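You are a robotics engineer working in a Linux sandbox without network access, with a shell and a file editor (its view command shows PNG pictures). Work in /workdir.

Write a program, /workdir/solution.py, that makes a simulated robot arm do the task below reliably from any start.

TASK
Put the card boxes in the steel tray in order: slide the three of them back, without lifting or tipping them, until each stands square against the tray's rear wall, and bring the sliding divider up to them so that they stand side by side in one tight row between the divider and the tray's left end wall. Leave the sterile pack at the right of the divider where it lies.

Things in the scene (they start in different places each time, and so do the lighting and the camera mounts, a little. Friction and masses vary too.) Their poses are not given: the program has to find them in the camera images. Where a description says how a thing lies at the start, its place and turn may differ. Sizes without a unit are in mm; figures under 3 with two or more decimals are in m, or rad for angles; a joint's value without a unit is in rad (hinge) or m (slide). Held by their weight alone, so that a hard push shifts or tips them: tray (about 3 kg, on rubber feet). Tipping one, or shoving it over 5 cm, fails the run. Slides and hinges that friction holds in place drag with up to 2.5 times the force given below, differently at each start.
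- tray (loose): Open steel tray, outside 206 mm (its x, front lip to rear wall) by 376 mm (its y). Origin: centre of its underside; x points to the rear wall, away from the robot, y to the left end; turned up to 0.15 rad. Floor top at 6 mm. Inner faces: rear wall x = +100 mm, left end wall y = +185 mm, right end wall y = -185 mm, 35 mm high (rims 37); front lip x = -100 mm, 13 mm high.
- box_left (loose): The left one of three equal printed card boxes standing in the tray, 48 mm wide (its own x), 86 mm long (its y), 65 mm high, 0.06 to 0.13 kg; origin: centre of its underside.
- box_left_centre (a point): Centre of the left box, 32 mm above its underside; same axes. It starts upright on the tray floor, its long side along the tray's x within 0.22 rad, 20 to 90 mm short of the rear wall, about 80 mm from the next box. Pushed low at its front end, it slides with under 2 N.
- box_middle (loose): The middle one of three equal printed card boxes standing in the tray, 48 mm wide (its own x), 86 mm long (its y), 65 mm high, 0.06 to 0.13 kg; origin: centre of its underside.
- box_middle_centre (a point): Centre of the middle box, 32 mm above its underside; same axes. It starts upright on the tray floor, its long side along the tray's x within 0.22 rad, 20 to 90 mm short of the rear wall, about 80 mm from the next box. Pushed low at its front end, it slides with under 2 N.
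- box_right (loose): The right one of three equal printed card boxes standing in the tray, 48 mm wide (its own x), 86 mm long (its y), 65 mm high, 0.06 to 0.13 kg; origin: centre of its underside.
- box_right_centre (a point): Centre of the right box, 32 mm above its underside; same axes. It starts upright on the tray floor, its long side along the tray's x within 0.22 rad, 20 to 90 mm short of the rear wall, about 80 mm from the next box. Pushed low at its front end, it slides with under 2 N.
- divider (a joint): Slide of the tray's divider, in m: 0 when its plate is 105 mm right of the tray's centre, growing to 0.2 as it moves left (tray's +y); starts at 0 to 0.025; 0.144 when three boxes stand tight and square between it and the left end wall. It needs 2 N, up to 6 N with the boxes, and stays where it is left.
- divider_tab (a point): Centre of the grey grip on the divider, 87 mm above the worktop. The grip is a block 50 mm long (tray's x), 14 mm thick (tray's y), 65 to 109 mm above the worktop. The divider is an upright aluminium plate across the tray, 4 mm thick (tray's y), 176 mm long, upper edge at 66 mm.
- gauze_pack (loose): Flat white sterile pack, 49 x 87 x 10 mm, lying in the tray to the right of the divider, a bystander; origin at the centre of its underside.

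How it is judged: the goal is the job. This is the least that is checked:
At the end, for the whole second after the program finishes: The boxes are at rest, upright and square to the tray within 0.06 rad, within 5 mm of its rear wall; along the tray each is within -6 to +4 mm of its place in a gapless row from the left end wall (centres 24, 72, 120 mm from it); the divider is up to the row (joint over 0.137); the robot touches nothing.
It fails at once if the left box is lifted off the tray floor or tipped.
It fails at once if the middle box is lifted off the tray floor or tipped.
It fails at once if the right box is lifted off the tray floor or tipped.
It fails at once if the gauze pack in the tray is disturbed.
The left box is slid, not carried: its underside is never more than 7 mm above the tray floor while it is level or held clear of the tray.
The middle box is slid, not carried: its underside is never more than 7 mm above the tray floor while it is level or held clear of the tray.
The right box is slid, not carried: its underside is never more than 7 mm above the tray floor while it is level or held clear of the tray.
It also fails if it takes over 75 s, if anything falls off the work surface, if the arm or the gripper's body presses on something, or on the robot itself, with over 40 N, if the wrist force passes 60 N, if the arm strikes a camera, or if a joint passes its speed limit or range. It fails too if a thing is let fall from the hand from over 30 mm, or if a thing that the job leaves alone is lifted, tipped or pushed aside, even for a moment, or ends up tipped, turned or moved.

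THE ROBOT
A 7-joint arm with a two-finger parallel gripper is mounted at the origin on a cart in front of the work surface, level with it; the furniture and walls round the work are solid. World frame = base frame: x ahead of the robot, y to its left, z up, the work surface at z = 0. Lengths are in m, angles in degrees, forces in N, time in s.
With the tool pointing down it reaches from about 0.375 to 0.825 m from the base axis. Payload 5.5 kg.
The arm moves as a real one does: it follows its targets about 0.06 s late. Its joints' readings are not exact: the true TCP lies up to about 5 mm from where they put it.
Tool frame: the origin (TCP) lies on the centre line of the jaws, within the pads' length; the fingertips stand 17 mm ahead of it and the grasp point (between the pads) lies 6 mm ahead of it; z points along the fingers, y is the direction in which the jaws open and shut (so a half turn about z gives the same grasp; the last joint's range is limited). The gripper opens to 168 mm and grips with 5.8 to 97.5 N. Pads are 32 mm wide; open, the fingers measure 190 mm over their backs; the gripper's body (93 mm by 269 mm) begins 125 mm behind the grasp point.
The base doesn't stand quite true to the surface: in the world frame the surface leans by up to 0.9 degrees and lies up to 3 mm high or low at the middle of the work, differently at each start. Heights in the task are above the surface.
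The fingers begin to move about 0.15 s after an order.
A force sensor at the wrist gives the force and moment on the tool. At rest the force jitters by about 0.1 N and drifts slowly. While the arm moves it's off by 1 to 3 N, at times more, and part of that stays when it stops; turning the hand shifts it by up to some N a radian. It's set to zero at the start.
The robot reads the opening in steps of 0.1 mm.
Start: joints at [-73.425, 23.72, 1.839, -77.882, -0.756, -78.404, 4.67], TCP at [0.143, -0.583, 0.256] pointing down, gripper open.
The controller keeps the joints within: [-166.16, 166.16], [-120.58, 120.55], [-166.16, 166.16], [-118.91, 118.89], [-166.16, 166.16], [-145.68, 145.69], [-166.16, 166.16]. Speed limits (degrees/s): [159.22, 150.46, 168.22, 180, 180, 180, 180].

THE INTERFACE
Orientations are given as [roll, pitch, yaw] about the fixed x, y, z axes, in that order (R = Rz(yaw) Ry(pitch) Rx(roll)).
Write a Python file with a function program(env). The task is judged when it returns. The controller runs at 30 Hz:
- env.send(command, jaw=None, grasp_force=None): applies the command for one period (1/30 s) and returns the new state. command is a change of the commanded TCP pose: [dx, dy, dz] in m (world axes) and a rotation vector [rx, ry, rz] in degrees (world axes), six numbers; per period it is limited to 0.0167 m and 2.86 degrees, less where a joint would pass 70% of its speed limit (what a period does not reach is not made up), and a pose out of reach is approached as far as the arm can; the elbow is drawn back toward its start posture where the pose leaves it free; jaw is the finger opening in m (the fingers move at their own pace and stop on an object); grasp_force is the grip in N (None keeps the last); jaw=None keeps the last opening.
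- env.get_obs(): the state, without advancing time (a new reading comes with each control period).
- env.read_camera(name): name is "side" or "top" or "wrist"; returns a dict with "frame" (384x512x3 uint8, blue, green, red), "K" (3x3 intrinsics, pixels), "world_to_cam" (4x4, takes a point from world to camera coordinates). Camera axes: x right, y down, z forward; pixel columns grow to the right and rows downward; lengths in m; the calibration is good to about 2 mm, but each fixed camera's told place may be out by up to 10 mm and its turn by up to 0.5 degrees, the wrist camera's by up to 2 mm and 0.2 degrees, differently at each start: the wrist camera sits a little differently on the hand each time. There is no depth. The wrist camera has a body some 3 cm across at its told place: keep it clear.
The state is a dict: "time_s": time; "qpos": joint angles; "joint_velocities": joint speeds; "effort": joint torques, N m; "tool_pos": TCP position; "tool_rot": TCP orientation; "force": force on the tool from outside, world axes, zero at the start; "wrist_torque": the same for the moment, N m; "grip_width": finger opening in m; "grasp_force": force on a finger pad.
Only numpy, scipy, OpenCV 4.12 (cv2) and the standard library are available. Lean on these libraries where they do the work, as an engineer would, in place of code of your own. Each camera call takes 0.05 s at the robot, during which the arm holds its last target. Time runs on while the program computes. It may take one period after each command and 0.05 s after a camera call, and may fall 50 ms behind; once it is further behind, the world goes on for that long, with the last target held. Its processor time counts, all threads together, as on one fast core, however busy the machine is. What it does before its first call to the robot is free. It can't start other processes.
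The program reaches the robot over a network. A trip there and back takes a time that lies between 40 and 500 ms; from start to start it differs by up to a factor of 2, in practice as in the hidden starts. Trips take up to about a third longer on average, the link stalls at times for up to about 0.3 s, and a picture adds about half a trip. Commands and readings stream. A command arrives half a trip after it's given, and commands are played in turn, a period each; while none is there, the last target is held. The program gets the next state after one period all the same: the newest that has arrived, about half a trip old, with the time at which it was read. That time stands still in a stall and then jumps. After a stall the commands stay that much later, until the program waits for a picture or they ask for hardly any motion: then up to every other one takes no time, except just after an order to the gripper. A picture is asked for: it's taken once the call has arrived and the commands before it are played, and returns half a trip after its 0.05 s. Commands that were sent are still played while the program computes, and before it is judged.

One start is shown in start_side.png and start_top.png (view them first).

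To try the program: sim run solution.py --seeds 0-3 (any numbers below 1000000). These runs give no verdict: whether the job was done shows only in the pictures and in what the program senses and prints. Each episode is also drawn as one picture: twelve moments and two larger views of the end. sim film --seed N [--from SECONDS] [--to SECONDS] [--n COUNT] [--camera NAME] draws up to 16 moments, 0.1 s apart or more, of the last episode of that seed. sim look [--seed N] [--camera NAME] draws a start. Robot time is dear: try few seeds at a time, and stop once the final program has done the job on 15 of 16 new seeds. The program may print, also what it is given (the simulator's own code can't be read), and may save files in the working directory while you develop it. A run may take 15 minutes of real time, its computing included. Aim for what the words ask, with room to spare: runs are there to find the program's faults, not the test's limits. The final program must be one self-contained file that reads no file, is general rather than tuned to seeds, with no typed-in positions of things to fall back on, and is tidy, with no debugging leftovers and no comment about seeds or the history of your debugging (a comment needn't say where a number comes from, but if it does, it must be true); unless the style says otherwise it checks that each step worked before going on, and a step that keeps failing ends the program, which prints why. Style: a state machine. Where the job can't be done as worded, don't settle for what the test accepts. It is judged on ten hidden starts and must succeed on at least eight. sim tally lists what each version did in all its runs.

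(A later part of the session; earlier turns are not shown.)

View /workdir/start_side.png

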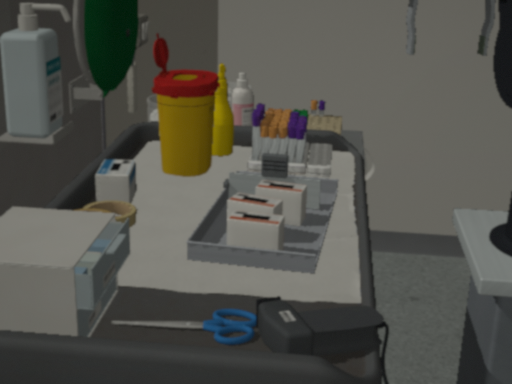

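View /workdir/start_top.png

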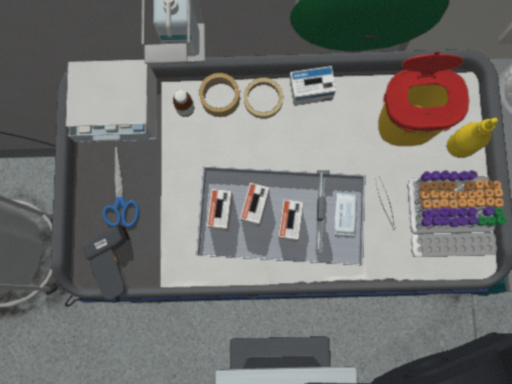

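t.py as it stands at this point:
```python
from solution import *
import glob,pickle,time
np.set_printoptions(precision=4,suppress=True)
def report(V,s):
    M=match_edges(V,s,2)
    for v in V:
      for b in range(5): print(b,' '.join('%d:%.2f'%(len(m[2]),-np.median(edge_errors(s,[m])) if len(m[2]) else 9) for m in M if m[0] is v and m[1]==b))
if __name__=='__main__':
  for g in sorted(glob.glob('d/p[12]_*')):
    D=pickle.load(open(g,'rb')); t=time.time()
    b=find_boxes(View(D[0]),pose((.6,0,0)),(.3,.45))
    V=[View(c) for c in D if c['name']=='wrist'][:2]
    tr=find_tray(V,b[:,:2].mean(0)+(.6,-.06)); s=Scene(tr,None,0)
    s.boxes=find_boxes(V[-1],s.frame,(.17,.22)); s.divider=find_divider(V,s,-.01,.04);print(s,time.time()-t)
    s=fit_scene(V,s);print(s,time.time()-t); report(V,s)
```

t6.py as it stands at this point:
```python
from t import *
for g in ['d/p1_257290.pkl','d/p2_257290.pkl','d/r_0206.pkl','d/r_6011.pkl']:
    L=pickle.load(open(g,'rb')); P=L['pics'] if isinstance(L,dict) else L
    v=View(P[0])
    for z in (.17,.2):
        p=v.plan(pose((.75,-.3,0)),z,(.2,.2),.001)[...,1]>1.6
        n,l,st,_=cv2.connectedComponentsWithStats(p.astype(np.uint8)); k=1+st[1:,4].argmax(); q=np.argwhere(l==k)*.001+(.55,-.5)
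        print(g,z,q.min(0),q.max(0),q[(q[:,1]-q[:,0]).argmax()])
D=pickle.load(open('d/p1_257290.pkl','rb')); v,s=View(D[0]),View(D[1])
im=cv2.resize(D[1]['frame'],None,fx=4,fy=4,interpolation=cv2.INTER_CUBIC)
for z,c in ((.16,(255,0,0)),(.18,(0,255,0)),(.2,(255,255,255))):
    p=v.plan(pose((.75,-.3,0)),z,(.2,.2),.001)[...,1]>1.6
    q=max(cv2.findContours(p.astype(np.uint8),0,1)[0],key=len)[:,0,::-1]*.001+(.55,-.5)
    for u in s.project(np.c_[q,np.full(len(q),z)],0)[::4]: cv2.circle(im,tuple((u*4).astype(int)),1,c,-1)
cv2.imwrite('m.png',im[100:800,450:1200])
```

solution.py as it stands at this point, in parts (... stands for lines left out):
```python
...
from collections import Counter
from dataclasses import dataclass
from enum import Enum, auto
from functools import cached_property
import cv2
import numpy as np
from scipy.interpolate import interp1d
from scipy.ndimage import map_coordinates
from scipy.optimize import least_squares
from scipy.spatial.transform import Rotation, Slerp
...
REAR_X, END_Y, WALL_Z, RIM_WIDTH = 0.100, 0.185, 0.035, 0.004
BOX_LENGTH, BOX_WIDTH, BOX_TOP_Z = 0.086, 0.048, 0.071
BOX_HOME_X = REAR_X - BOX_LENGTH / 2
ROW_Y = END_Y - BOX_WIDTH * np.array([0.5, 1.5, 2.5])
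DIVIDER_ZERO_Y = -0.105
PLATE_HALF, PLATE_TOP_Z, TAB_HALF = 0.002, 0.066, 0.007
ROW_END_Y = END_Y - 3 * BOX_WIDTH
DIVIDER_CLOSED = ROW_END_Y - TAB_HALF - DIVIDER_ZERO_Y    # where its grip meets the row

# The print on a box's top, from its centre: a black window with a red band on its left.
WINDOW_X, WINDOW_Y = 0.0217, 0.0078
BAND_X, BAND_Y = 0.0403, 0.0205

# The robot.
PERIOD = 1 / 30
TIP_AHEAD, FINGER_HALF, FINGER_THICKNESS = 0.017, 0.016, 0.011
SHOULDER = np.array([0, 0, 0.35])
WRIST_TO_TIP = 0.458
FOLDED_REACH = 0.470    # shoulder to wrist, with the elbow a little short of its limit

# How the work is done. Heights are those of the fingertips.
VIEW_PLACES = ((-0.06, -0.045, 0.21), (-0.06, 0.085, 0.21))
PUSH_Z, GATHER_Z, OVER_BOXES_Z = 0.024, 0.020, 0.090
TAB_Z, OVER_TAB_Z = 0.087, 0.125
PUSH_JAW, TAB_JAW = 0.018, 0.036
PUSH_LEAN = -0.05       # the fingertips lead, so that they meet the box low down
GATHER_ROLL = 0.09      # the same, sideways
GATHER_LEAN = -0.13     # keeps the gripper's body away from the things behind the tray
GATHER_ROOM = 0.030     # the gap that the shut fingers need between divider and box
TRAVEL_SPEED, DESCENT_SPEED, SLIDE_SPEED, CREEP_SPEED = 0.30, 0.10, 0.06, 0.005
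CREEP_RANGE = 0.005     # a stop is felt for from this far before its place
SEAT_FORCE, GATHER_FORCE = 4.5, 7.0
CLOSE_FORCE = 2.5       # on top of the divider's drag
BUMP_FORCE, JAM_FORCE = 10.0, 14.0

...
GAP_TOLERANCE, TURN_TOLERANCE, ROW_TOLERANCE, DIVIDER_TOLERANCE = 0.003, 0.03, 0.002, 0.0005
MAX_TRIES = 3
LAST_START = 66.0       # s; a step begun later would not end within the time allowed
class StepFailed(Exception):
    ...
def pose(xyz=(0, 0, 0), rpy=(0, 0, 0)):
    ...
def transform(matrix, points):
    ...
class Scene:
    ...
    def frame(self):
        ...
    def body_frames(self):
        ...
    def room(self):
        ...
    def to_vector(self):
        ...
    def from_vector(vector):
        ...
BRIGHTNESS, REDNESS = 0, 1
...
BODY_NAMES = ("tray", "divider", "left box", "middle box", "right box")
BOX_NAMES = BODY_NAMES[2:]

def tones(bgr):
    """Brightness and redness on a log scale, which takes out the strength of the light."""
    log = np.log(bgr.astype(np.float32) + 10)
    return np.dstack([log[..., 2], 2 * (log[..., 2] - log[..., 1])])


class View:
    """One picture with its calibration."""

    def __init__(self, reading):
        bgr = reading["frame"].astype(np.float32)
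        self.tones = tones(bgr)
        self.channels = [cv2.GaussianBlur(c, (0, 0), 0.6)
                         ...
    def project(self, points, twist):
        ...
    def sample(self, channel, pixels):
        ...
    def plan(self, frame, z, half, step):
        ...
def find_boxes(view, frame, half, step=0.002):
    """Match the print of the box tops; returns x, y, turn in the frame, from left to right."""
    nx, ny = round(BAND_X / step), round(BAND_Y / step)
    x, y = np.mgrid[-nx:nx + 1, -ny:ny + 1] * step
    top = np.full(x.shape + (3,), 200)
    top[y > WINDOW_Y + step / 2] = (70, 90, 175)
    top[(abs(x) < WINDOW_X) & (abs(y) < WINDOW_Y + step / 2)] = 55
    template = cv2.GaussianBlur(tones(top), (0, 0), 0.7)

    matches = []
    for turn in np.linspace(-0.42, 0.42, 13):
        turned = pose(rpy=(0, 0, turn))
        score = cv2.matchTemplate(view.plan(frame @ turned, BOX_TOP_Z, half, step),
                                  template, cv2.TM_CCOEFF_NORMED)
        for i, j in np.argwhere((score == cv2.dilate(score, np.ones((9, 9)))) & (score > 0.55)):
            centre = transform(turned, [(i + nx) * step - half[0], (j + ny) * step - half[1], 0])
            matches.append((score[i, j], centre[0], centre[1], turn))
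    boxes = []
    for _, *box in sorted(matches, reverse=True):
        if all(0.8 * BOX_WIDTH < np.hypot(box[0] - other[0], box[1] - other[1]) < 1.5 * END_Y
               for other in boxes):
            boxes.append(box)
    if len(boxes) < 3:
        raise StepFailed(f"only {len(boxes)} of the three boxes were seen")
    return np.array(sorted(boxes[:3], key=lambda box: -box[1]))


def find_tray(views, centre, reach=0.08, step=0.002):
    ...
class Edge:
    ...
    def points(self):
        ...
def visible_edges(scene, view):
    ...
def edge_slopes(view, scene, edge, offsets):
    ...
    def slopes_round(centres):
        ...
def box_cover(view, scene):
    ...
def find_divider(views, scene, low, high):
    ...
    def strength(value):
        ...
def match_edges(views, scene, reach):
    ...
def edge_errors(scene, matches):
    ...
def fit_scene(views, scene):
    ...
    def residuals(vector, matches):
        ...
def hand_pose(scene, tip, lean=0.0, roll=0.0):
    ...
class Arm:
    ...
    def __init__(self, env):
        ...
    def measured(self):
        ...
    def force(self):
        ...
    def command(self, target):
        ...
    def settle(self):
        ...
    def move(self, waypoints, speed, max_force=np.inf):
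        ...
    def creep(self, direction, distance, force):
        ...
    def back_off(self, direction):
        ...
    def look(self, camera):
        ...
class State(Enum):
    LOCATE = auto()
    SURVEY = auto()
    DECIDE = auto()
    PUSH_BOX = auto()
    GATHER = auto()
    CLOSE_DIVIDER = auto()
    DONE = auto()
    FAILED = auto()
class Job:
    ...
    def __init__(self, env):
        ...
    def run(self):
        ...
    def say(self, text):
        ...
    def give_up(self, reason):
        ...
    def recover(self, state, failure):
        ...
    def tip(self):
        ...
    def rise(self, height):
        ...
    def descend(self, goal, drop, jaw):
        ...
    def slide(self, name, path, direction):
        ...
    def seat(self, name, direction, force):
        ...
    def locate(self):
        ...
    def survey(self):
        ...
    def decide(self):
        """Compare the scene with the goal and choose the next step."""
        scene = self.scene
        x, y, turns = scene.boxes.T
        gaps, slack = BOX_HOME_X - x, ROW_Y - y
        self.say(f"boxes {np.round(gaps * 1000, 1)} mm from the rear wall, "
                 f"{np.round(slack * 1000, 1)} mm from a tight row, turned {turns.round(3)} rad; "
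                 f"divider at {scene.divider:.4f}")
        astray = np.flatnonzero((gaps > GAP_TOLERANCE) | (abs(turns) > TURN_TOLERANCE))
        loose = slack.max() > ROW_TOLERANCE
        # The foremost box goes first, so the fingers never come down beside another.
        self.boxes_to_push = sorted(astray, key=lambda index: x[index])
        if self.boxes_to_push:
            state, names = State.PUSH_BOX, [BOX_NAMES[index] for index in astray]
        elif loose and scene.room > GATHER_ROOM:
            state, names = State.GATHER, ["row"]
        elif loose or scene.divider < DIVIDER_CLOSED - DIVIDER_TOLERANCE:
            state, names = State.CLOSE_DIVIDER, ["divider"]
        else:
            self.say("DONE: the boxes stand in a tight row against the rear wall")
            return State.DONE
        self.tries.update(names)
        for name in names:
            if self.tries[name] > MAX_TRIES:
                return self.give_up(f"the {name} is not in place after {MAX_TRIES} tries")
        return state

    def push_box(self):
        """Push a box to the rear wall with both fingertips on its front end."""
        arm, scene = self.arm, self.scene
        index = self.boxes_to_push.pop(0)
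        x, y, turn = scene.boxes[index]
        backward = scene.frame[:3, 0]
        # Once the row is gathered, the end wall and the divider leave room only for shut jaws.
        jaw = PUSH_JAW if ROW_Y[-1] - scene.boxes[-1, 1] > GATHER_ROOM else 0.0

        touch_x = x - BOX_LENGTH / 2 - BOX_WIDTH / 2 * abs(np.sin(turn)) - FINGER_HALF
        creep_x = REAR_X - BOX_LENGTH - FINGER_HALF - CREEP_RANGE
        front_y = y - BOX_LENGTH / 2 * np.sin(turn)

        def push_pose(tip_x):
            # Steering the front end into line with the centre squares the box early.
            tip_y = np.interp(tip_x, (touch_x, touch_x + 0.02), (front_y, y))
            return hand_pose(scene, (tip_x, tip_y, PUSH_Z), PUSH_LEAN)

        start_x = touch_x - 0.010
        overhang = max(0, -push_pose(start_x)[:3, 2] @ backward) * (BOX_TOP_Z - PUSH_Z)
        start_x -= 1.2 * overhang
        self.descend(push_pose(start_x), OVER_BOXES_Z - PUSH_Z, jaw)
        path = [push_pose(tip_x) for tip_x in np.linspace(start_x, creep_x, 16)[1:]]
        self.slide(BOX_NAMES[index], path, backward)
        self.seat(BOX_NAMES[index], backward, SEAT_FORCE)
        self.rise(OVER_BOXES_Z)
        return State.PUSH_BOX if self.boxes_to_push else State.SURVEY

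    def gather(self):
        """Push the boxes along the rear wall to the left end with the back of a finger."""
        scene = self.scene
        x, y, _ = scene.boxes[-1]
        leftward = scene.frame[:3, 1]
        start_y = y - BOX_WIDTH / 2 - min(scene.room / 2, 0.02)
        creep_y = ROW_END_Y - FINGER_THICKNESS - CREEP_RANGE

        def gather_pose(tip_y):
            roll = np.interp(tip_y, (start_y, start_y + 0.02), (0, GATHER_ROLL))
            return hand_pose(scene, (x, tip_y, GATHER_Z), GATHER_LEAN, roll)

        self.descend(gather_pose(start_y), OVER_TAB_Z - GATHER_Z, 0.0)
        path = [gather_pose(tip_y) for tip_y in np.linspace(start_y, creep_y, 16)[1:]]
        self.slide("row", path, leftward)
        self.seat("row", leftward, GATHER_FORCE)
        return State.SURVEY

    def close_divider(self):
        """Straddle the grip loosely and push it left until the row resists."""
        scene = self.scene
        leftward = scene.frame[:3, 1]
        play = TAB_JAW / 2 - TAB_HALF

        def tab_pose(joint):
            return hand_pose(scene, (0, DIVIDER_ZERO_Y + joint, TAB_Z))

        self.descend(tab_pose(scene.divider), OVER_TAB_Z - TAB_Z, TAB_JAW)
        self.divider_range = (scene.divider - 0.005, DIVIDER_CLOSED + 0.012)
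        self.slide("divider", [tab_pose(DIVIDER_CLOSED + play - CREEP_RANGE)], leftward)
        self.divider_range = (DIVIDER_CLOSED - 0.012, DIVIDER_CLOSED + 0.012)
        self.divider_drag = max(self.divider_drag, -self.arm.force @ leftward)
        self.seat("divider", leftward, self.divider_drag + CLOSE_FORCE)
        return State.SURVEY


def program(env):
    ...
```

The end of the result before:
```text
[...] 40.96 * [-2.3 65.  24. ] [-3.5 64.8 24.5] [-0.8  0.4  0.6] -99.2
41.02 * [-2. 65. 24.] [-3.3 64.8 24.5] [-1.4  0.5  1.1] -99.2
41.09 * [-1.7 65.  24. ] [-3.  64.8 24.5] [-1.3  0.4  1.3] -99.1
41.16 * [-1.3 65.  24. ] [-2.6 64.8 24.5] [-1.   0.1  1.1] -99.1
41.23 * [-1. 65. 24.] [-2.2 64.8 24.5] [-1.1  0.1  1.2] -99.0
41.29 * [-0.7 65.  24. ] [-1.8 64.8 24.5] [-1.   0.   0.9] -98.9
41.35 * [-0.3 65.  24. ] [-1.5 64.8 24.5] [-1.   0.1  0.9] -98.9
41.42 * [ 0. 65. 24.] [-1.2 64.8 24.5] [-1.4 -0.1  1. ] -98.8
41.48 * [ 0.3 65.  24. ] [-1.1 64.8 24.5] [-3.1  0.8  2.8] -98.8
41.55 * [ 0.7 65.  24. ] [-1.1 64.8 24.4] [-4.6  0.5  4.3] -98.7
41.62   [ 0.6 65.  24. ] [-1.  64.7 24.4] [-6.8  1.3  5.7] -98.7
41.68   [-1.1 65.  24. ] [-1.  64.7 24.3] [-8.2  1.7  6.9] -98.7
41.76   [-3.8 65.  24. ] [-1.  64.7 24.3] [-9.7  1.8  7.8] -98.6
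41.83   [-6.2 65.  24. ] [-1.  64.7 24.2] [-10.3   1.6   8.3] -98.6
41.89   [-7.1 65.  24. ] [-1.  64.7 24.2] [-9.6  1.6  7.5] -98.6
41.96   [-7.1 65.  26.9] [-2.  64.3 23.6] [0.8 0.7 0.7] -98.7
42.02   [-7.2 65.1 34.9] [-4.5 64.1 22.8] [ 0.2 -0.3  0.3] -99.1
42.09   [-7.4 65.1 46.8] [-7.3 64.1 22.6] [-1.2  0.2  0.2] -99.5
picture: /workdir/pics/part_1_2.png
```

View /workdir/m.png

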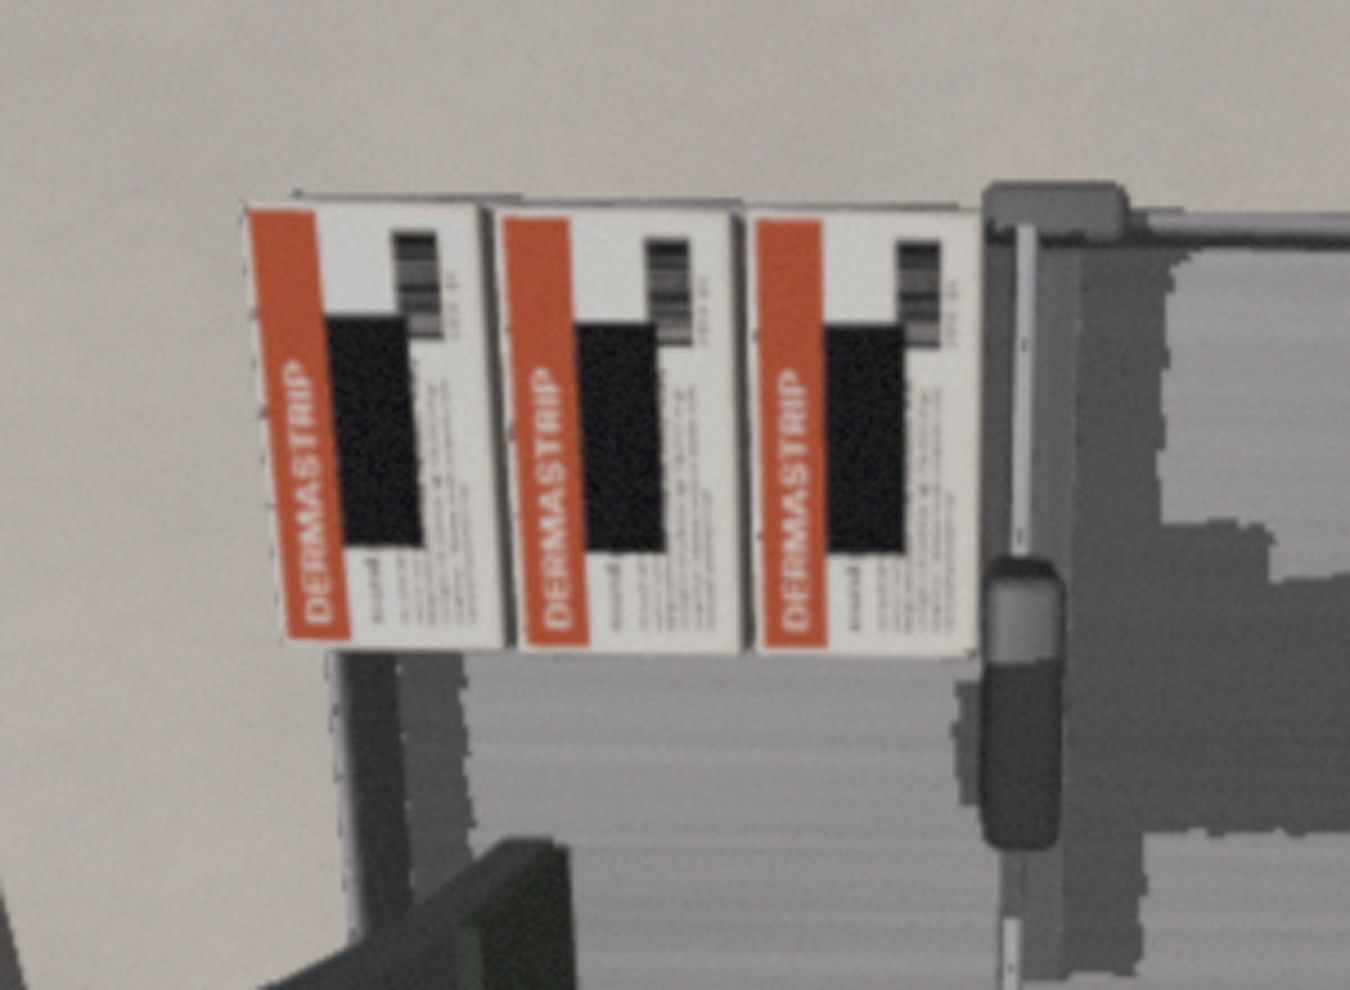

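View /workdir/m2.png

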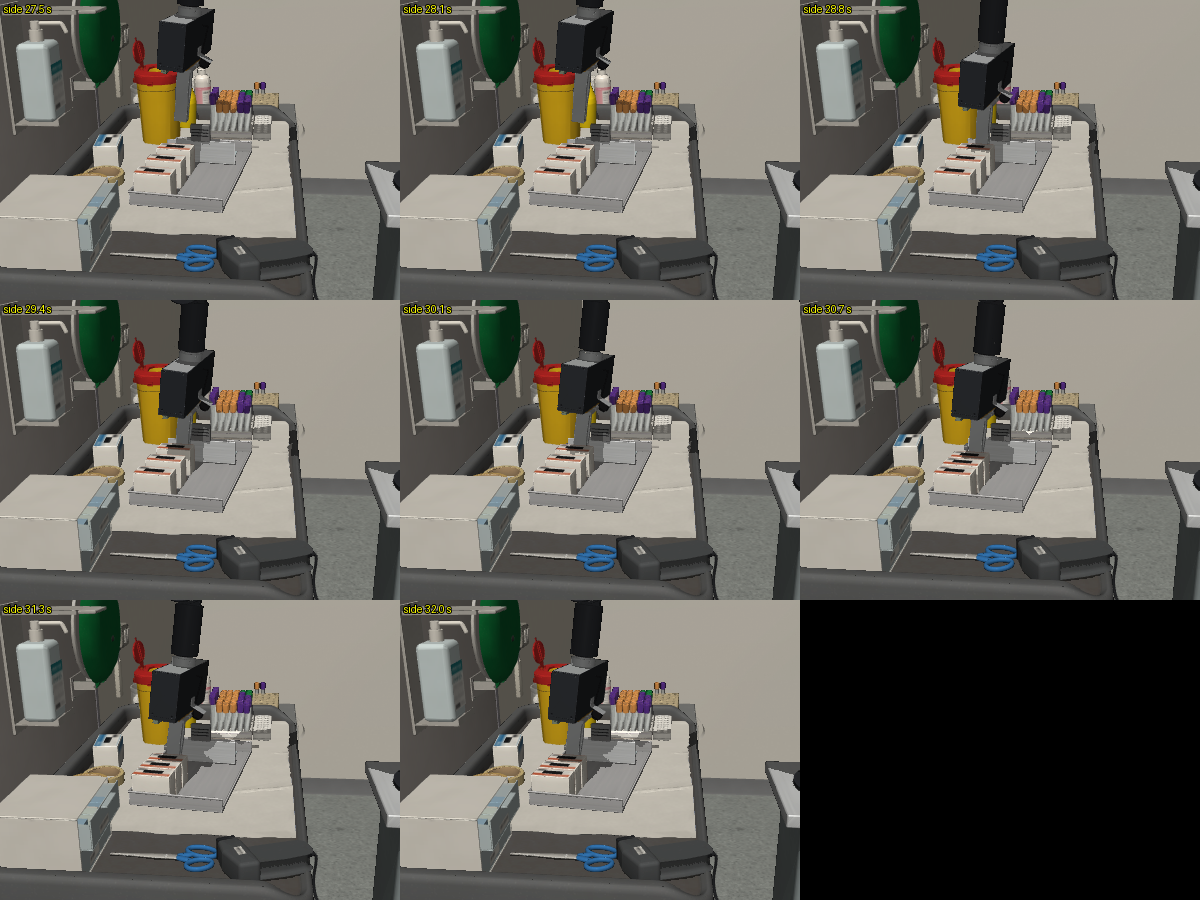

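```bash
cd /workdir; python3 - <<'E'
s=open('solution.py').read()
def rep(a,b):
    global s
    assert a in s,a
    s=s.replace(a,b)
rep("""        x, y, _ = scene.boxes[-1]
        leftward = scene.frame[:3, 1]
        start_y = y - BOX_WIDTH / 2 - min(scene.room / 2, 0.02)
""","""        leftward = scene.frame[:3, 1]
        start_y = scene.boxes[-1, 1] - BOX_WIDTH / 2 - min(scene.room / 2, 0.018)
""")
rep("""            return hand_pose(scene, (x, tip_y, GATHER_Z)""","""            tip_x = np.interp(tip_y, (start_y, creep_y), GATHER_X)
            return hand_pose(scene, (tip_x, tip_y, GATHER_Z)""")
rep("GATHER_LEAN = -0.13 ","GATHER_LEAN = -0.11 ")
rep("GATHER_ROOM = 0.030","GATHER_X = (0.062, 0.065)    # clear of the grip, and drifting to keep the boxes on the wall\nGATHER_ROOM = 0.030")
open('solution.py','w').write(s)
E
for s in $(seq 10 59); do echo $s $(sim look --seed $s --camera top | cut -d' ' -f2); done > looks.txt
cat > t7.py <<'E'
from t import *
D=pickle.load(open('d/p1_257290.pkl','rb'))
for l in open('looks.txt'):
    n,f=l.split(); v=View(dict(D[0],frame=cv2.imread(f)))
    p=v.plan(pose((.75,-.3,0)),.2,(.2,.2),.001)[...,1]>1.6
    _,lb,st,_=cv2.connectedComponentsWithStats(p.astype(np.uint8)); q=np.argwhere(lb==1+st[1:,4].argmax())*.001+(.55,-.5)
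    b=find_boxes(v,pose((.6,0,0)),(.3,.45))+(.6+.64-q[:,0].min(),-.219-q[:,1].max(),0)
    print(n,b.ravel().round(3))
E
python3 t7.py
```

```text
10 [ 0.516  0.217 -0.14   0.502  0.149 -0.28   0.53   0.057 -0.14 ]
11 [ 0.541  0.094 -0.21   0.571  0.036 -0.28   0.536 -0.033 -0.28 ]
12 [ 0.531  0.104 -0.35   0.528  0.05  -0.35   0.492 -0.012 -0.42 ]
13 [ 0.491  0.193 -0.     0.49   0.107 -0.07   0.511  0.031 -0.14 ]
14 [ 0.537  0.199 -0.07   0.569  0.092  0.14   0.574  0.041  0.21 ]
15 [ 0.501  0.143 -0.07   0.461  0.063 -0.07   0.48  -0.01  -0.07 ]
16 [ 0.596  0.185  0.07   0.599  0.109 -0.21   0.603  0.039 -0.21 ]
17 [ 0.539  0.132  0.35   0.509  0.05   0.21   0.55  -0.029  0.07 ]
18 [ 0.53   0.189 -0.07   0.54   0.116  0.14   0.549  0.035 -0.07 ]
19 [ 0.565  0.22   0.07   0.536  0.145  0.21   0.566  0.07  -0.07 ]
20 [ 0.451  0.185 -0.07   0.466  0.113  0.14   0.462  0.033 -0.   ]
21 [ 0.61   0.154 -0.35   0.599  0.067  0.07   0.587 -0.029 -0.21 ]
22 [ 0.592  0.193  0.14   0.61   0.089  0.21   0.584  0.035 -0.14 ]
23 [ 0.557  0.232 -0.07   0.567  0.147 -0.07   0.554  0.062 -0.   ]
24 [ 0.55   0.177 -0.21   0.56   0.098  0.14   0.559  0.017 -0.07 ]
25 [0.583 0.213 0.07  0.606 0.142 0.28  0.577 0.06  0.07 ]
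26 [ 0.491  0.23  -0.07   0.461  0.157  0.07   0.471  0.069  0.21 ]
27 [ 0.578  0.13  -0.14   0.549  0.053 -0.14   0.558 -0.031 -0.14 ]
28 [ 0.568  0.183  0.07   0.593  0.098 -0.     0.589  0.019 -0.14 ]
29 [ 0.553  0.222 -0.28   0.54   0.156 -0.07   0.557  0.066 -0.35 ]
30 [0.483 0.198 0.07  0.487 0.107 0.14  0.483 0.036 0.14 ]
31 [ 0.557  0.136 -0.07   0.549  0.05  -0.14   0.545 -0.065 -0.   ]
32 [0.486 0.19  0.28  0.517 0.112 0.07  0.508 0.005 0.07 ]
33 [ 0.543  0.159 -0.07   0.573  0.079 -0.     0.555 -0.009 -0.   ]
34 [ 0.444  0.116  0.14   0.488  0.077 -0.     0.448  0.001  0.21 ]
35 [0.53  0.178 0.28  0.575 0.112 0.35  0.543 0.02  0.14 ]
36 [ 0.499  0.115 -0.     0.476  0.036  0.14   0.485 -0.042  0.14 ]
37 [ 0.619  0.162  0.14   0.616  0.08  -0.07   0.587 -0.     0.21 ]
38 [ 0.563  0.112 -0.     0.545  0.034  0.14   0.526 -0.051 -0.07 ]
39 [ 0.551  0.119 -0.     0.548  0.045  0.07   0.532 -0.04   0.21 ]
40 [ 0.49   0.142 -0.07   0.476  0.057 -0.21   0.499 -0.018 -0.14 ]
41 [ 0.564  0.163 -0.14   0.538  0.111  0.07   0.535  0.041  0.14 ]
42 [ 0.582  0.221 -0.21   0.581  0.142 -0.07   0.611  0.059  0.07 ]
43 [ 0.495  0.098 -0.     0.492 -0.001  0.07   0.504 -0.061  0.28 ]
44 [0.507 0.197 0.07  0.538 0.122 0.35  0.566 0.011 0.14 ]
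45 [0.486 0.22  0.07  0.508 0.146 0.14  0.485 0.064 0.14 ]
46 [ 0.555  0.159  0.14   0.556  0.079 -0.     0.556  0.002  0.21 ]
47 [ 0.572  0.223  0.07   0.527  0.153 -0.07   0.539  0.067 -0.   ]
48 [ 0.497  0.155  0.07   0.483  0.065  0.07   0.486 -0.009  0.14 ]
49 [ 0.597  0.162 -0.07   0.594  0.079  0.14   0.617  0.005 -0.   ]
50 [ 0.505  0.185  0.14   0.516  0.11  -0.     0.517  0.033  0.28 ]
51 [ 0.536  0.236  0.07   0.568  0.158  0.07   0.529  0.076 -0.21 ]
52 [ 0.582  0.177 -0.35   0.546  0.078 -0.35   0.562  0.007 -0.42 ]
53 [ 0.54   0.135  0.07   0.538  0.051  0.21   0.557 -0.018  0.07 ]
54 [ 0.609  0.125 -0.21   0.605  0.038 -0.     0.569 -0.034 -0.21 ]
55 [ 0.591  0.154  0.14   0.583  0.069 -0.28   0.568 -0.047 -0.07 ]
56 [0.543 0.235 0.14  0.542 0.161 0.07  0.568 0.082 0.07 ]
57 [ 0.564  0.186 -0.07   0.569  0.07   0.14   0.563  0.023  0.07 ]
58 [ 0.581  0.173 -0.07   0.603  0.101  0.21   0.626  0.021  0.28 ]
59 [ 0.547  0.182  0.14   0.552  0.101  0.07   0.575  0.03  -0.07 ]
```

```bash
cd /workdir; python3 -c "
import cv2,numpy as np
F=dict(l.split() for l in open('looks.txt'))
a=[cv2.resize(cv2.imread(F[str(s)])[90:290,130:400],None,fx=1.9,fy=1.9,interpolation=cv2.INTER_CUBIC) for s in (11,12,14,22,31,34,43,44,57)]
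cv2.imwrite('m.png',np.vstack([np.hstack(a[i:i+3]) for i in (0,3,6)]))"
```

View /workdir/m.png

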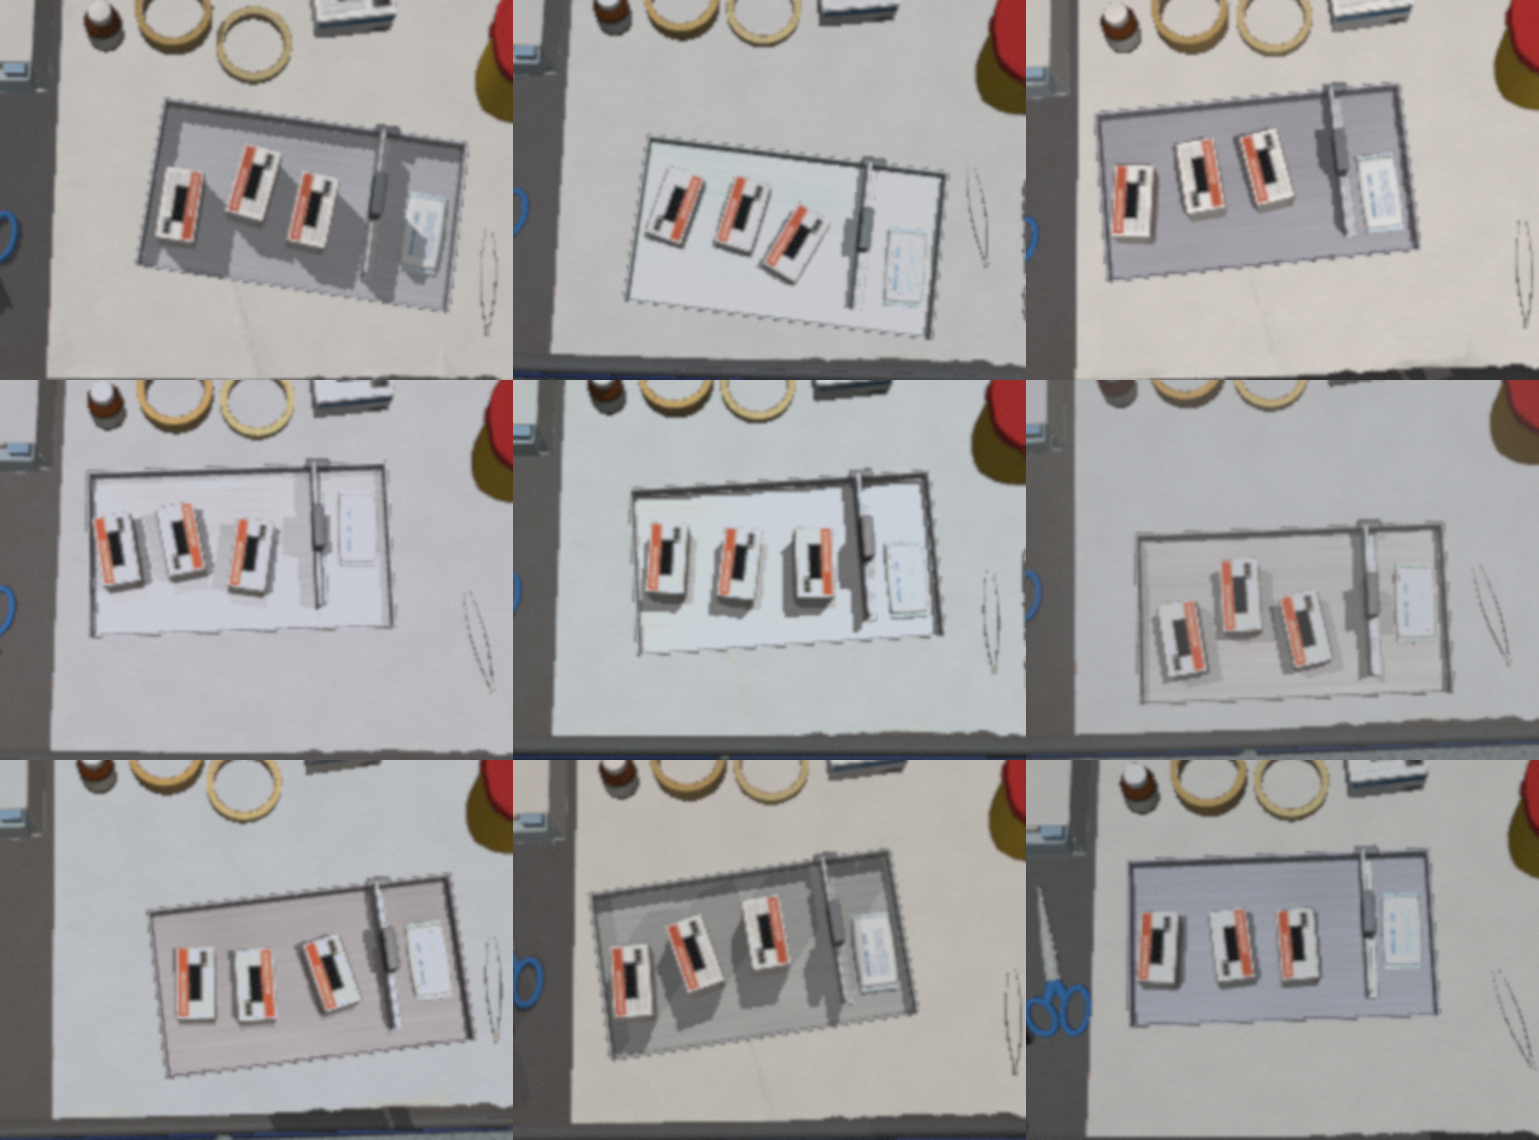

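```bash
cd /workdir; python3 - <<'E'
s=open('solution.py').read()
def rep(a,b):
    global s
    assert a in s,a
    s=s.replace(a,b)
a=s.index("    for turn in np.linspace(-0.42");b=s.index("    boxes = []\n")
s=s[:a]+'''    for turn in np.linspace(-0.56, 0.56, 15):
        turned = pose(rpy=(0, 0, turn))
        plan = view.plan(frame @ turned, BOX_TOP_Z, half, step)
        for half_turns in (0, 1):
            score = cv2.matchTemplate(plan, np.rot90(template, 2 * half_turns).copy(),
                                      cv2.TM_CCOEFF_NORMED)
            peaks = (score == cv2.dilate(score, np.ones((9, 9)))) & (score > 0.55)
            for i, j in np.argwhere(peaks):
                centre = turned[:2, :2] @ (np.array([i + nx, j + ny]) * step - half)
                matches.append((score[i, j], *centre, turn + half_turns * np.pi))
'''+s[b:]
rep('''    @property
    def room''','''    @property
    def skews(self):
        """How far each box is from square, whichever way round it stands."""
        return (self.boxes[:, 2] + np.pi / 2) % np.pi - np.pi / 2

    @property
    def room''')
rep("x, y, turns = scene.boxes.T","(x, y, _), turns = scene.boxes.T, scene.skews")
rep("x, y, turn = scene.boxes[index]","(x, y, _), turn = scene.boxes[index], scene.skews[index]")
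open('solution.py','w').write(s)
open('sdbg.py','w').write(s.replace("    return np.array(sorted(boxes[:3]","    print([round(float(max(m[0] for m in matches if list(m[1:])==b)),2) for b in boxes[:3]],'%.2f'%max([m[0] for m in matches if all(np.hypot(m[1]-b[0],m[2]-b[1])>.012 for b in boxes[:3])]),end=' ')\n    return np.array(sorted(boxes[:3]"))
E
sed -i 's/^D=pickle/from sdbg import find_boxes\nD=pickle/' t7.py; python3 t7.py
```

```text
[0.89, 0.89, 0.89] 0.76 10 [ 0.517  0.217 -0.16   0.502  0.149 -0.24   0.53   0.057 -0.16 ]
[0.87, 0.86, 0.86] 0.76 11 [ 0.547  0.125  2.982  0.571  0.035 -0.32   0.537 -0.033 -0.24 ]
[0.86, 0.85, 0.85] 0.75 12 [ 0.54   0.132  2.742  0.527  0.051 -0.32   0.492 -0.012 -0.56 ]
[0.9, 0.9, 0.89] 0.79 13 [ 0.491  0.193  0.     0.49   0.106 -0.08   0.511  0.032 -0.08 ]
[0.87, 0.86, 0.85] 0.80 14 [ 0.537  0.2   -0.08   0.564  0.123  3.302  0.574  0.042  0.24 ]
[0.89, 0.88, 0.88] 0.81 15 [ 0.5    0.144 -0.08   0.462  0.063 -0.08   0.482 -0.011 -0.08 ]
[0.85, 0.85, 0.85] 0.71 16 [ 0.596  0.185  0.08   0.598  0.109 -0.24   0.602  0.04  -0.24 ]
[0.92, 0.92, 0.91] 0.77 17 [ 0.539  0.133  0.32   0.509  0.05   0.24   0.549 -0.03   0.08 ]
[0.86, 0.85, 0.84] 0.72 18 [ 0.53   0.19  -0.08   0.539  0.116  0.16   0.549  0.034 -0.08 ]
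[0.89, 0.88, 0.87] 0.74 19 [0.567 0.222 0.08  0.537 0.144 0.16  0.566 0.07  0.   ]
[0.87, 0.84, 0.8] 0.75 20 [ 0.451  0.187 -0.08   0.466  0.113  0.08   0.462  0.033  0.   ]
[0.9, 0.89, 0.89] 0.83 21 [ 0.61   0.153 -0.32   0.598  0.067  0.08   0.586 -0.029 -0.24 ]
[0.85, 0.84, 0.84] 0.77 22 [ 0.592  0.192  0.16   0.602  0.119  3.302  0.583  0.034 -0.16 ]
[0.87, 0.86, 0.85] 0.71 23 [ 0.558  0.231 -0.08   0.567  0.148 -0.08   0.554  0.062  0.   ]
[0.86, 0.84, 0.84] 0.72 24 [ 0.55   0.176 -0.24   0.56   0.099  0.16   0.559  0.018 -0.08 ]
[0.89, 0.89, 0.88] 0.73 25 [0.582 0.212 0.08  0.606 0.143 0.24  0.577 0.059 0.08 ]
[0.88, 0.88, 0.87] 0.74 26 [ 0.49   0.23  -0.08   0.461  0.157  0.08   0.471  0.07   0.16 ]
[0.85, 0.85, 0.85] 0.84 27 [ 0.58   0.13  -0.08   0.55   0.054 -0.08   0.559 -0.031 -0.16 ]
[0.86, 0.86, 0.86] 0.77 28 [ 0.57   0.183  0.08   0.593  0.098  0.     0.59   0.019 -0.16 ]
[0.86, 0.86, 0.86] 0.74 29 [ 0.554  0.222 -0.24   0.539  0.155 -0.08   0.558  0.065 -0.32 ]
[0.89, 0.89, 0.88] 0.75 30 [0.483 0.198 0.08  0.488 0.109 0.16  0.482 0.036 0.08 ]
[0.86, 0.85, 0.85] 0.78 31 [ 0.557  0.137 -0.08   0.548  0.052 -0.16   0.547 -0.035  3.142]
[0.83, 0.82, 0.82] 0.72 32 [0.485 0.191 0.24  0.516 0.112 0.    0.506 0.036 3.142]
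[0.85, 0.84, 0.84] 0.77 33 [ 0.543  0.16  -0.08   0.573  0.079  0.     0.555 -0.009  0.   ]
[0.91, 0.91, 0.9] 0.80 34 [0.438 0.147 3.302 0.489 0.076 0.08  0.449 0.001 0.24 ]
[0.91, 0.91, 0.9] 0.73 35 [0.53  0.178 0.32  0.575 0.113 0.32  0.543 0.021 0.16 ]
[0.9, 0.89, 0.89] 0.77 36 [ 0.499  0.115  0.     0.477  0.037  0.16   0.485 -0.041  0.16 ]
[0.86, 0.85, 0.85] 0.75 37 [ 0.618  0.162  0.16   0.615  0.079 -0.08   0.586 -0.     0.24 ]
[0.89, 0.89, 0.89] 0.71 38 [ 0.563  0.112  0.     0.545  0.033  0.08   0.528 -0.052 -0.08 ]
[0.87, 0.86, 0.86] 0.75 39 [ 0.551  0.119  0.     0.548  0.044  0.08   0.533 -0.041  0.24 ]
[0.9, 0.9, 0.9] 0.77 40 [ 0.491  0.141 -0.08   0.476  0.058 -0.24   0.498 -0.018 -0.08 ]
[0.91, 0.9, 0.89] 0.80 41 [0.566 0.193 2.982 0.539 0.11  0.08  0.534 0.041 0.08 ]
[0.89, 0.88, 0.88] 0.73 42 [ 0.584  0.222 -0.16   0.58   0.143 -0.08   0.612  0.059  0.08 ]
[0.87, 0.86, 0.85] 0.72 43 [ 0.495  0.098  0.     0.49   0.03   3.222  0.504 -0.063  0.32 ]
[0.86, 0.86, 0.86] 0.79 44 [0.507 0.196 0.08  0.538 0.122 0.32  0.56  0.041 3.302]
[0.86, 0.85, 0.85] 0.71 45 [0.486 0.221 0.08  0.508 0.147 0.16  0.484 0.064 0.08 ]
[0.88, 0.86, 0.86] 0.75 46 [0.554 0.159 0.08  0.556 0.079 0.    0.556 0.003 0.24 ]
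[0.86, 0.86, 0.86] 0.75 47 [ 0.571  0.223  0.08   0.527  0.154 -0.08   0.539  0.067  0.   ]
[0.86, 0.86, 0.86] 0.78 48 [ 0.498  0.153  0.08   0.483  0.066  0.08   0.487 -0.008  0.16 ]
[0.9, 0.89, 0.89] 0.78 49 [ 0.598  0.161 -0.08   0.595  0.079  0.16   0.617  0.005  0.   ]
[0.85, 0.85, 0.84] 0.77 50 [0.505 0.185 0.16  0.516 0.11  0.    0.516 0.033 0.32 ]
[0.85, 0.84, 0.84] 0.73 51 [ 0.538  0.236  0.08   0.568  0.158  0.08   0.529  0.074 -0.16 ]
[0.86, 0.85, 0.85] 0.77 52 [ 0.582  0.177 -0.4    0.556  0.107  2.822  0.563  0.006 -0.48 ]
[0.86, 0.86, 0.86] 0.79 53 [ 0.539  0.134  0.08   0.538  0.051  0.24   0.557 -0.019  0.08 ]
[0.89, 0.89, 0.88] 0.76 54 [ 0.611  0.124 -0.24   0.605  0.038  0.     0.57  -0.035 -0.24 ]
[0.86, 0.86, 0.86] 0.76 55 [ 0.59   0.152  0.08   0.584  0.069 -0.32   0.57  -0.016  3.062]
[0.85, 0.85, 0.85] 0.78 56 [0.542 0.236 0.08  0.542 0.16  0.08  0.567 0.082 0.08 ]
[0.86, 0.85, 0.85] 0.76 57 [ 0.564  0.185 -0.08   0.564  0.102  3.222  0.565  0.022  0.08 ]
[0.9, 0.9, 0.9] 0.81 58 [ 0.581  0.174 -0.08   0.603  0.1    0.16   0.626  0.02   0.24 ]
[0.89, 0.88, 0.86] 0.72 59 [ 0.546  0.182  0.08   0.551  0.102  0.08   0.575  0.028 -0.08 ]
```

```bash
cd /workdir; python3 - <<'E'
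s=open('solution.py').read()
def rep(a,b):
    global s
    assert a in s,a
    s=s.replace(a,b)
rep("""    template = cv2.GaussianBlur(tones(top), (0, 0), 0.7)
""","""    top[(x > BARCODE_X[0]) & (x < BARCODE_X[1]) & (y > BARCODE_Y[0]) & (y < BARCODE_Y[1])] = 90
    top = cv2.GaussianBlur(tones(top), (0, 0), 0.7)
    templates = [contours(top), contours(np.rot90(top, 2))]
""")
rep("plan = view.plan(frame @ turned, BOX_TOP_Z, half, step)","plan = contours(view.plan(frame @ turned, BOX_TOP_Z, half, step))")
rep("""        for half_turns in (0, 1):
            score = cv2.matchTemplate(plan, np.rot90(template, 2 * half_turns).copy(),
                                      cv2.TM_CCOEFF_NORMED)
""","""        for half_turns, template in enumerate(templates):
            score = cv2.matchTemplate(plan, template, cv2.TM_CCORR_NORMED)
""")
rep("score > 0.55","score > 0.45")
rep("2 * (log[..., 2] - log[..., 1])","log[..., 2] - log[..., 1]")
rep("BAND_X, BAND_Y = 0.0403, 0.0205\n","BAND_X, BAND_Y = 0.0403, 0.0205\nBARCODE_X, BARCODE_Y = (0.017, 0.037), (-0.015, -0.007)\n")
rep('''class View:''','''def contours(image):
    """An image's slopes along both axes, on which a shadow leaves no more than its outline."""
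    return np.dstack(np.gradient(image, axis=(0, 1)))


class View:''')
open('solution.py','w').write(s)
open('sdbg.py','w').write(s.replace("score > 0.45","score > 0.3").replace("    return np.array(sorted(boxes[:3]","    print([round(float(max(m[0] for m in matches if list(m[1:])==b)),2) for b in boxes[:3]],'%.2f'%max([m[0] for m in matches if all(np.hypot(m[1]-b[0],m[2]-b[1])>.012 or abs(m[3]-b[2])>1.5 for b in boxes[:3])]),end=' ')\n    return np.array(sorted(boxes[:3]"))
E
python3 t7.py | cut -c1-28 | paste - - - - -; sed 's/^import sys/import sys\nfrom sdbg import find_boxes/' t5.py > t8.py; python3 t8.py d/r_*.pkl d/p2*.pkl
```

```text
[0.67, 0.66, 0.66] 0.55 d/r_0206.pkl
[0.71, 0.7, 0.7] 0.56 [ 567.    -9.8   -1.1    1.6    5.4 -119.1    2.   144.5 -192.2    4.9   62.3  -28.3   -6.   -16.5   80.    21.9   12.7] [270, 43, 120, 120, 117] 0.30
[0.74, 0.73, 0.71] 0.58 [ 566.6   -9.7   -0.4    4.6   14.8 -116.4   55.6  144.1    3.3   55.5   62.7    0.    55.3  -17.6   -6.7   22.    13.6] [192, 37, 120, 120, 119] 0.30
[0.74, 0.73, 0.72] 0.58 [ 566.    -9.6    0.3    2.7   17.3 -114.3   56.   159.9   15.5   55.3  112.5    8.7   53.6   65.2    7.5  150.9   14.9] [184, 12, 120, 120, 120] 0.20
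[0.74, 0.72, 0.71] 0.56 [ 566.3   -9.8    0.2    3.1   18.4 -115.5   55.7  159.9   14.    55.2  112.5   11.6   55.4   65.1    6.   150.8   13.1] [191, 12, 120, 120, 120] 0.20
[0.74, 0.72, 0.71] 0.56 [ 565.9   -9.6    0.3    2.4   16.1 -114.    56.2  159.9    9.9   55.7  112.5    7.    56.1   65.2    6.8  140.1   14.6] [192, 39, 120, 120, 120] 0.20
[0.66, 0.65, 0.65] 0.54 d/r_2899.pkl
[0.76, 0.72, 0.71] 0.53 [551.7  70.2  -0.2   0.1   3.3 140.  -10.5 141.4 -41.1 -23.7  65.5 -74.   -6.1 -13.7 -39.3   3.2  11.5] [254, 36, 120, 120, 117] 0.20
[0.74, 0.73, 0.73] 0.53 [551.6  69.9  -0.3   0.7  12.9 139.5  55.8 140.8  14.2  55.9  66.2  11.1  56.  -13.5  14.9   3.2  11.2] [174, 42, 120, 120, 118] 0.30
[0.74, 0.73, 0.73] 0.51 [551.7  69.9  -0.4   0.7  13.6 139.4  55.5 140.9  16.4  55.7  66.4   7.2  55.7 -13.5  12.8   3.2  11.4] [180, 42, 120, 120, 119] 0.30
[0.73, 0.72, 0.72] 0.51 [551.6  69.8  -0.4   0.5   9.6 139.3  56.1 140.9   5.9  56.2  66.4   7.8  56.2 -13.4  11.3   3.3  10.2] [175, 40, 120, 120, 118] 0.30
[0.73, 0.73, 0.73] 0.52 [551.6  69.8  -0.4   1.9  11.2 139.7  56.  140.9   6.1  56.   66.5  10.8  56.1 -13.3  14.9   3.3  11.5] [173, 40, 119, 120, 119] 0.30
[0.68, 0.68, 0.64] 0.54 d/r_6011.pkl
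[0.73, 0.73, 0.71] 0.56 [ 484.4   55.6   -2.2    0.8   -6.3   -2.1  -25.   141.8   66.8    5.8   62.2  -25.2   15.3  -12.7 -167.2   13.4   11.9] [285, 40, 120, 120, 119] 0.30
[0.74, 0.72, 0.71] 0.58 [484.4  55.4  -2.    5.1  -3.7  -2.   55.  142.6  14.2  55.2  62.7  12.1  55.2 -14.   19.   14.   12. ] [199, 38, 120, 120, 119] 0.30
[0.74, 0.72, 0.71] 0.58 [484.4  55.4  -1.6   5.3  -4.8  -2.1  54.4 159.9 -40.   54.6 112.5 -42.7  54.6  65.3 -44.2 140.8  12. ] [207, 29, 120, 119, 120] 0.30
[0.75, 0.71, 0.69] 0.58 [484.4  55.5  -1.8   4.8  -4.5  -2.2  54.4 157.8 -32.5  54.5 110.6 -35.   54.8  62.4 -27.3 137.2  12.5] [207, 34, 120, 120, 120] 0.30
[0.73, 0.72, 0.71] 0.56 [484.4  55.5  -1.7   5.5  -4.9  -1.2  54.8 157.4 -19.   55.  109.7 -18.5  54.9  62.3 -23.3 137.2  13.2] [203, 29, 120, 119, 120] 0.30
[0.73, 0.73, 0.7] 0.57 [484.3  55.5  -1.7   5.3  -5.   -1.   54.9 158.2 -20.9  55.  111.  -26.2  55.1  63.8 -27.1 139.   12.6] [209, 29, 120, 120, 120] 0.20
[0.75, 0.75, 0.71] 0.57 d/p2_257290.pkl
[0.74, 0.72, 0.72] 0.59 [ 572.3  116.9    3.4    6.8    3.8  146.7  -12.4  147.4  -84.6  -22.2   67.2  172.4  -13.9  -13.8 -213.6   16.6   10.7] [305, 44, 120, 120, 120] 0.30
{(0, 0): '0.01/0.13', (0, 1): '0.21/0.39', (0, 2): '0.51/0.81', (1, 0): '0.18/0.59', (1, 1): '0.06/0.56', (2, 0): '0.13/0.15', (2, 1): '0.14/0.17', (2, 2): '0.02/0.26', (2, 3): '0.12/0.23', (2, 4): '0.07/0.26', (2, 5): '0.00/0.21', (2, 6): '-0.04/0.21'}
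Traceback (most recent call last):
  File "/workdir/t7.py", line 7, in <module>
    _,lb,st,_=cv2.connectedComponentsWithStats(p.astype(np.uint8)); q=np.argwhere(lb==1+st[1:,4].argmax())*.001+(.55,-.5)
                                                                                        ~~~~~~~~~~~~~~~^^
ValueError: attempt to get argmax of an empty sequence
```

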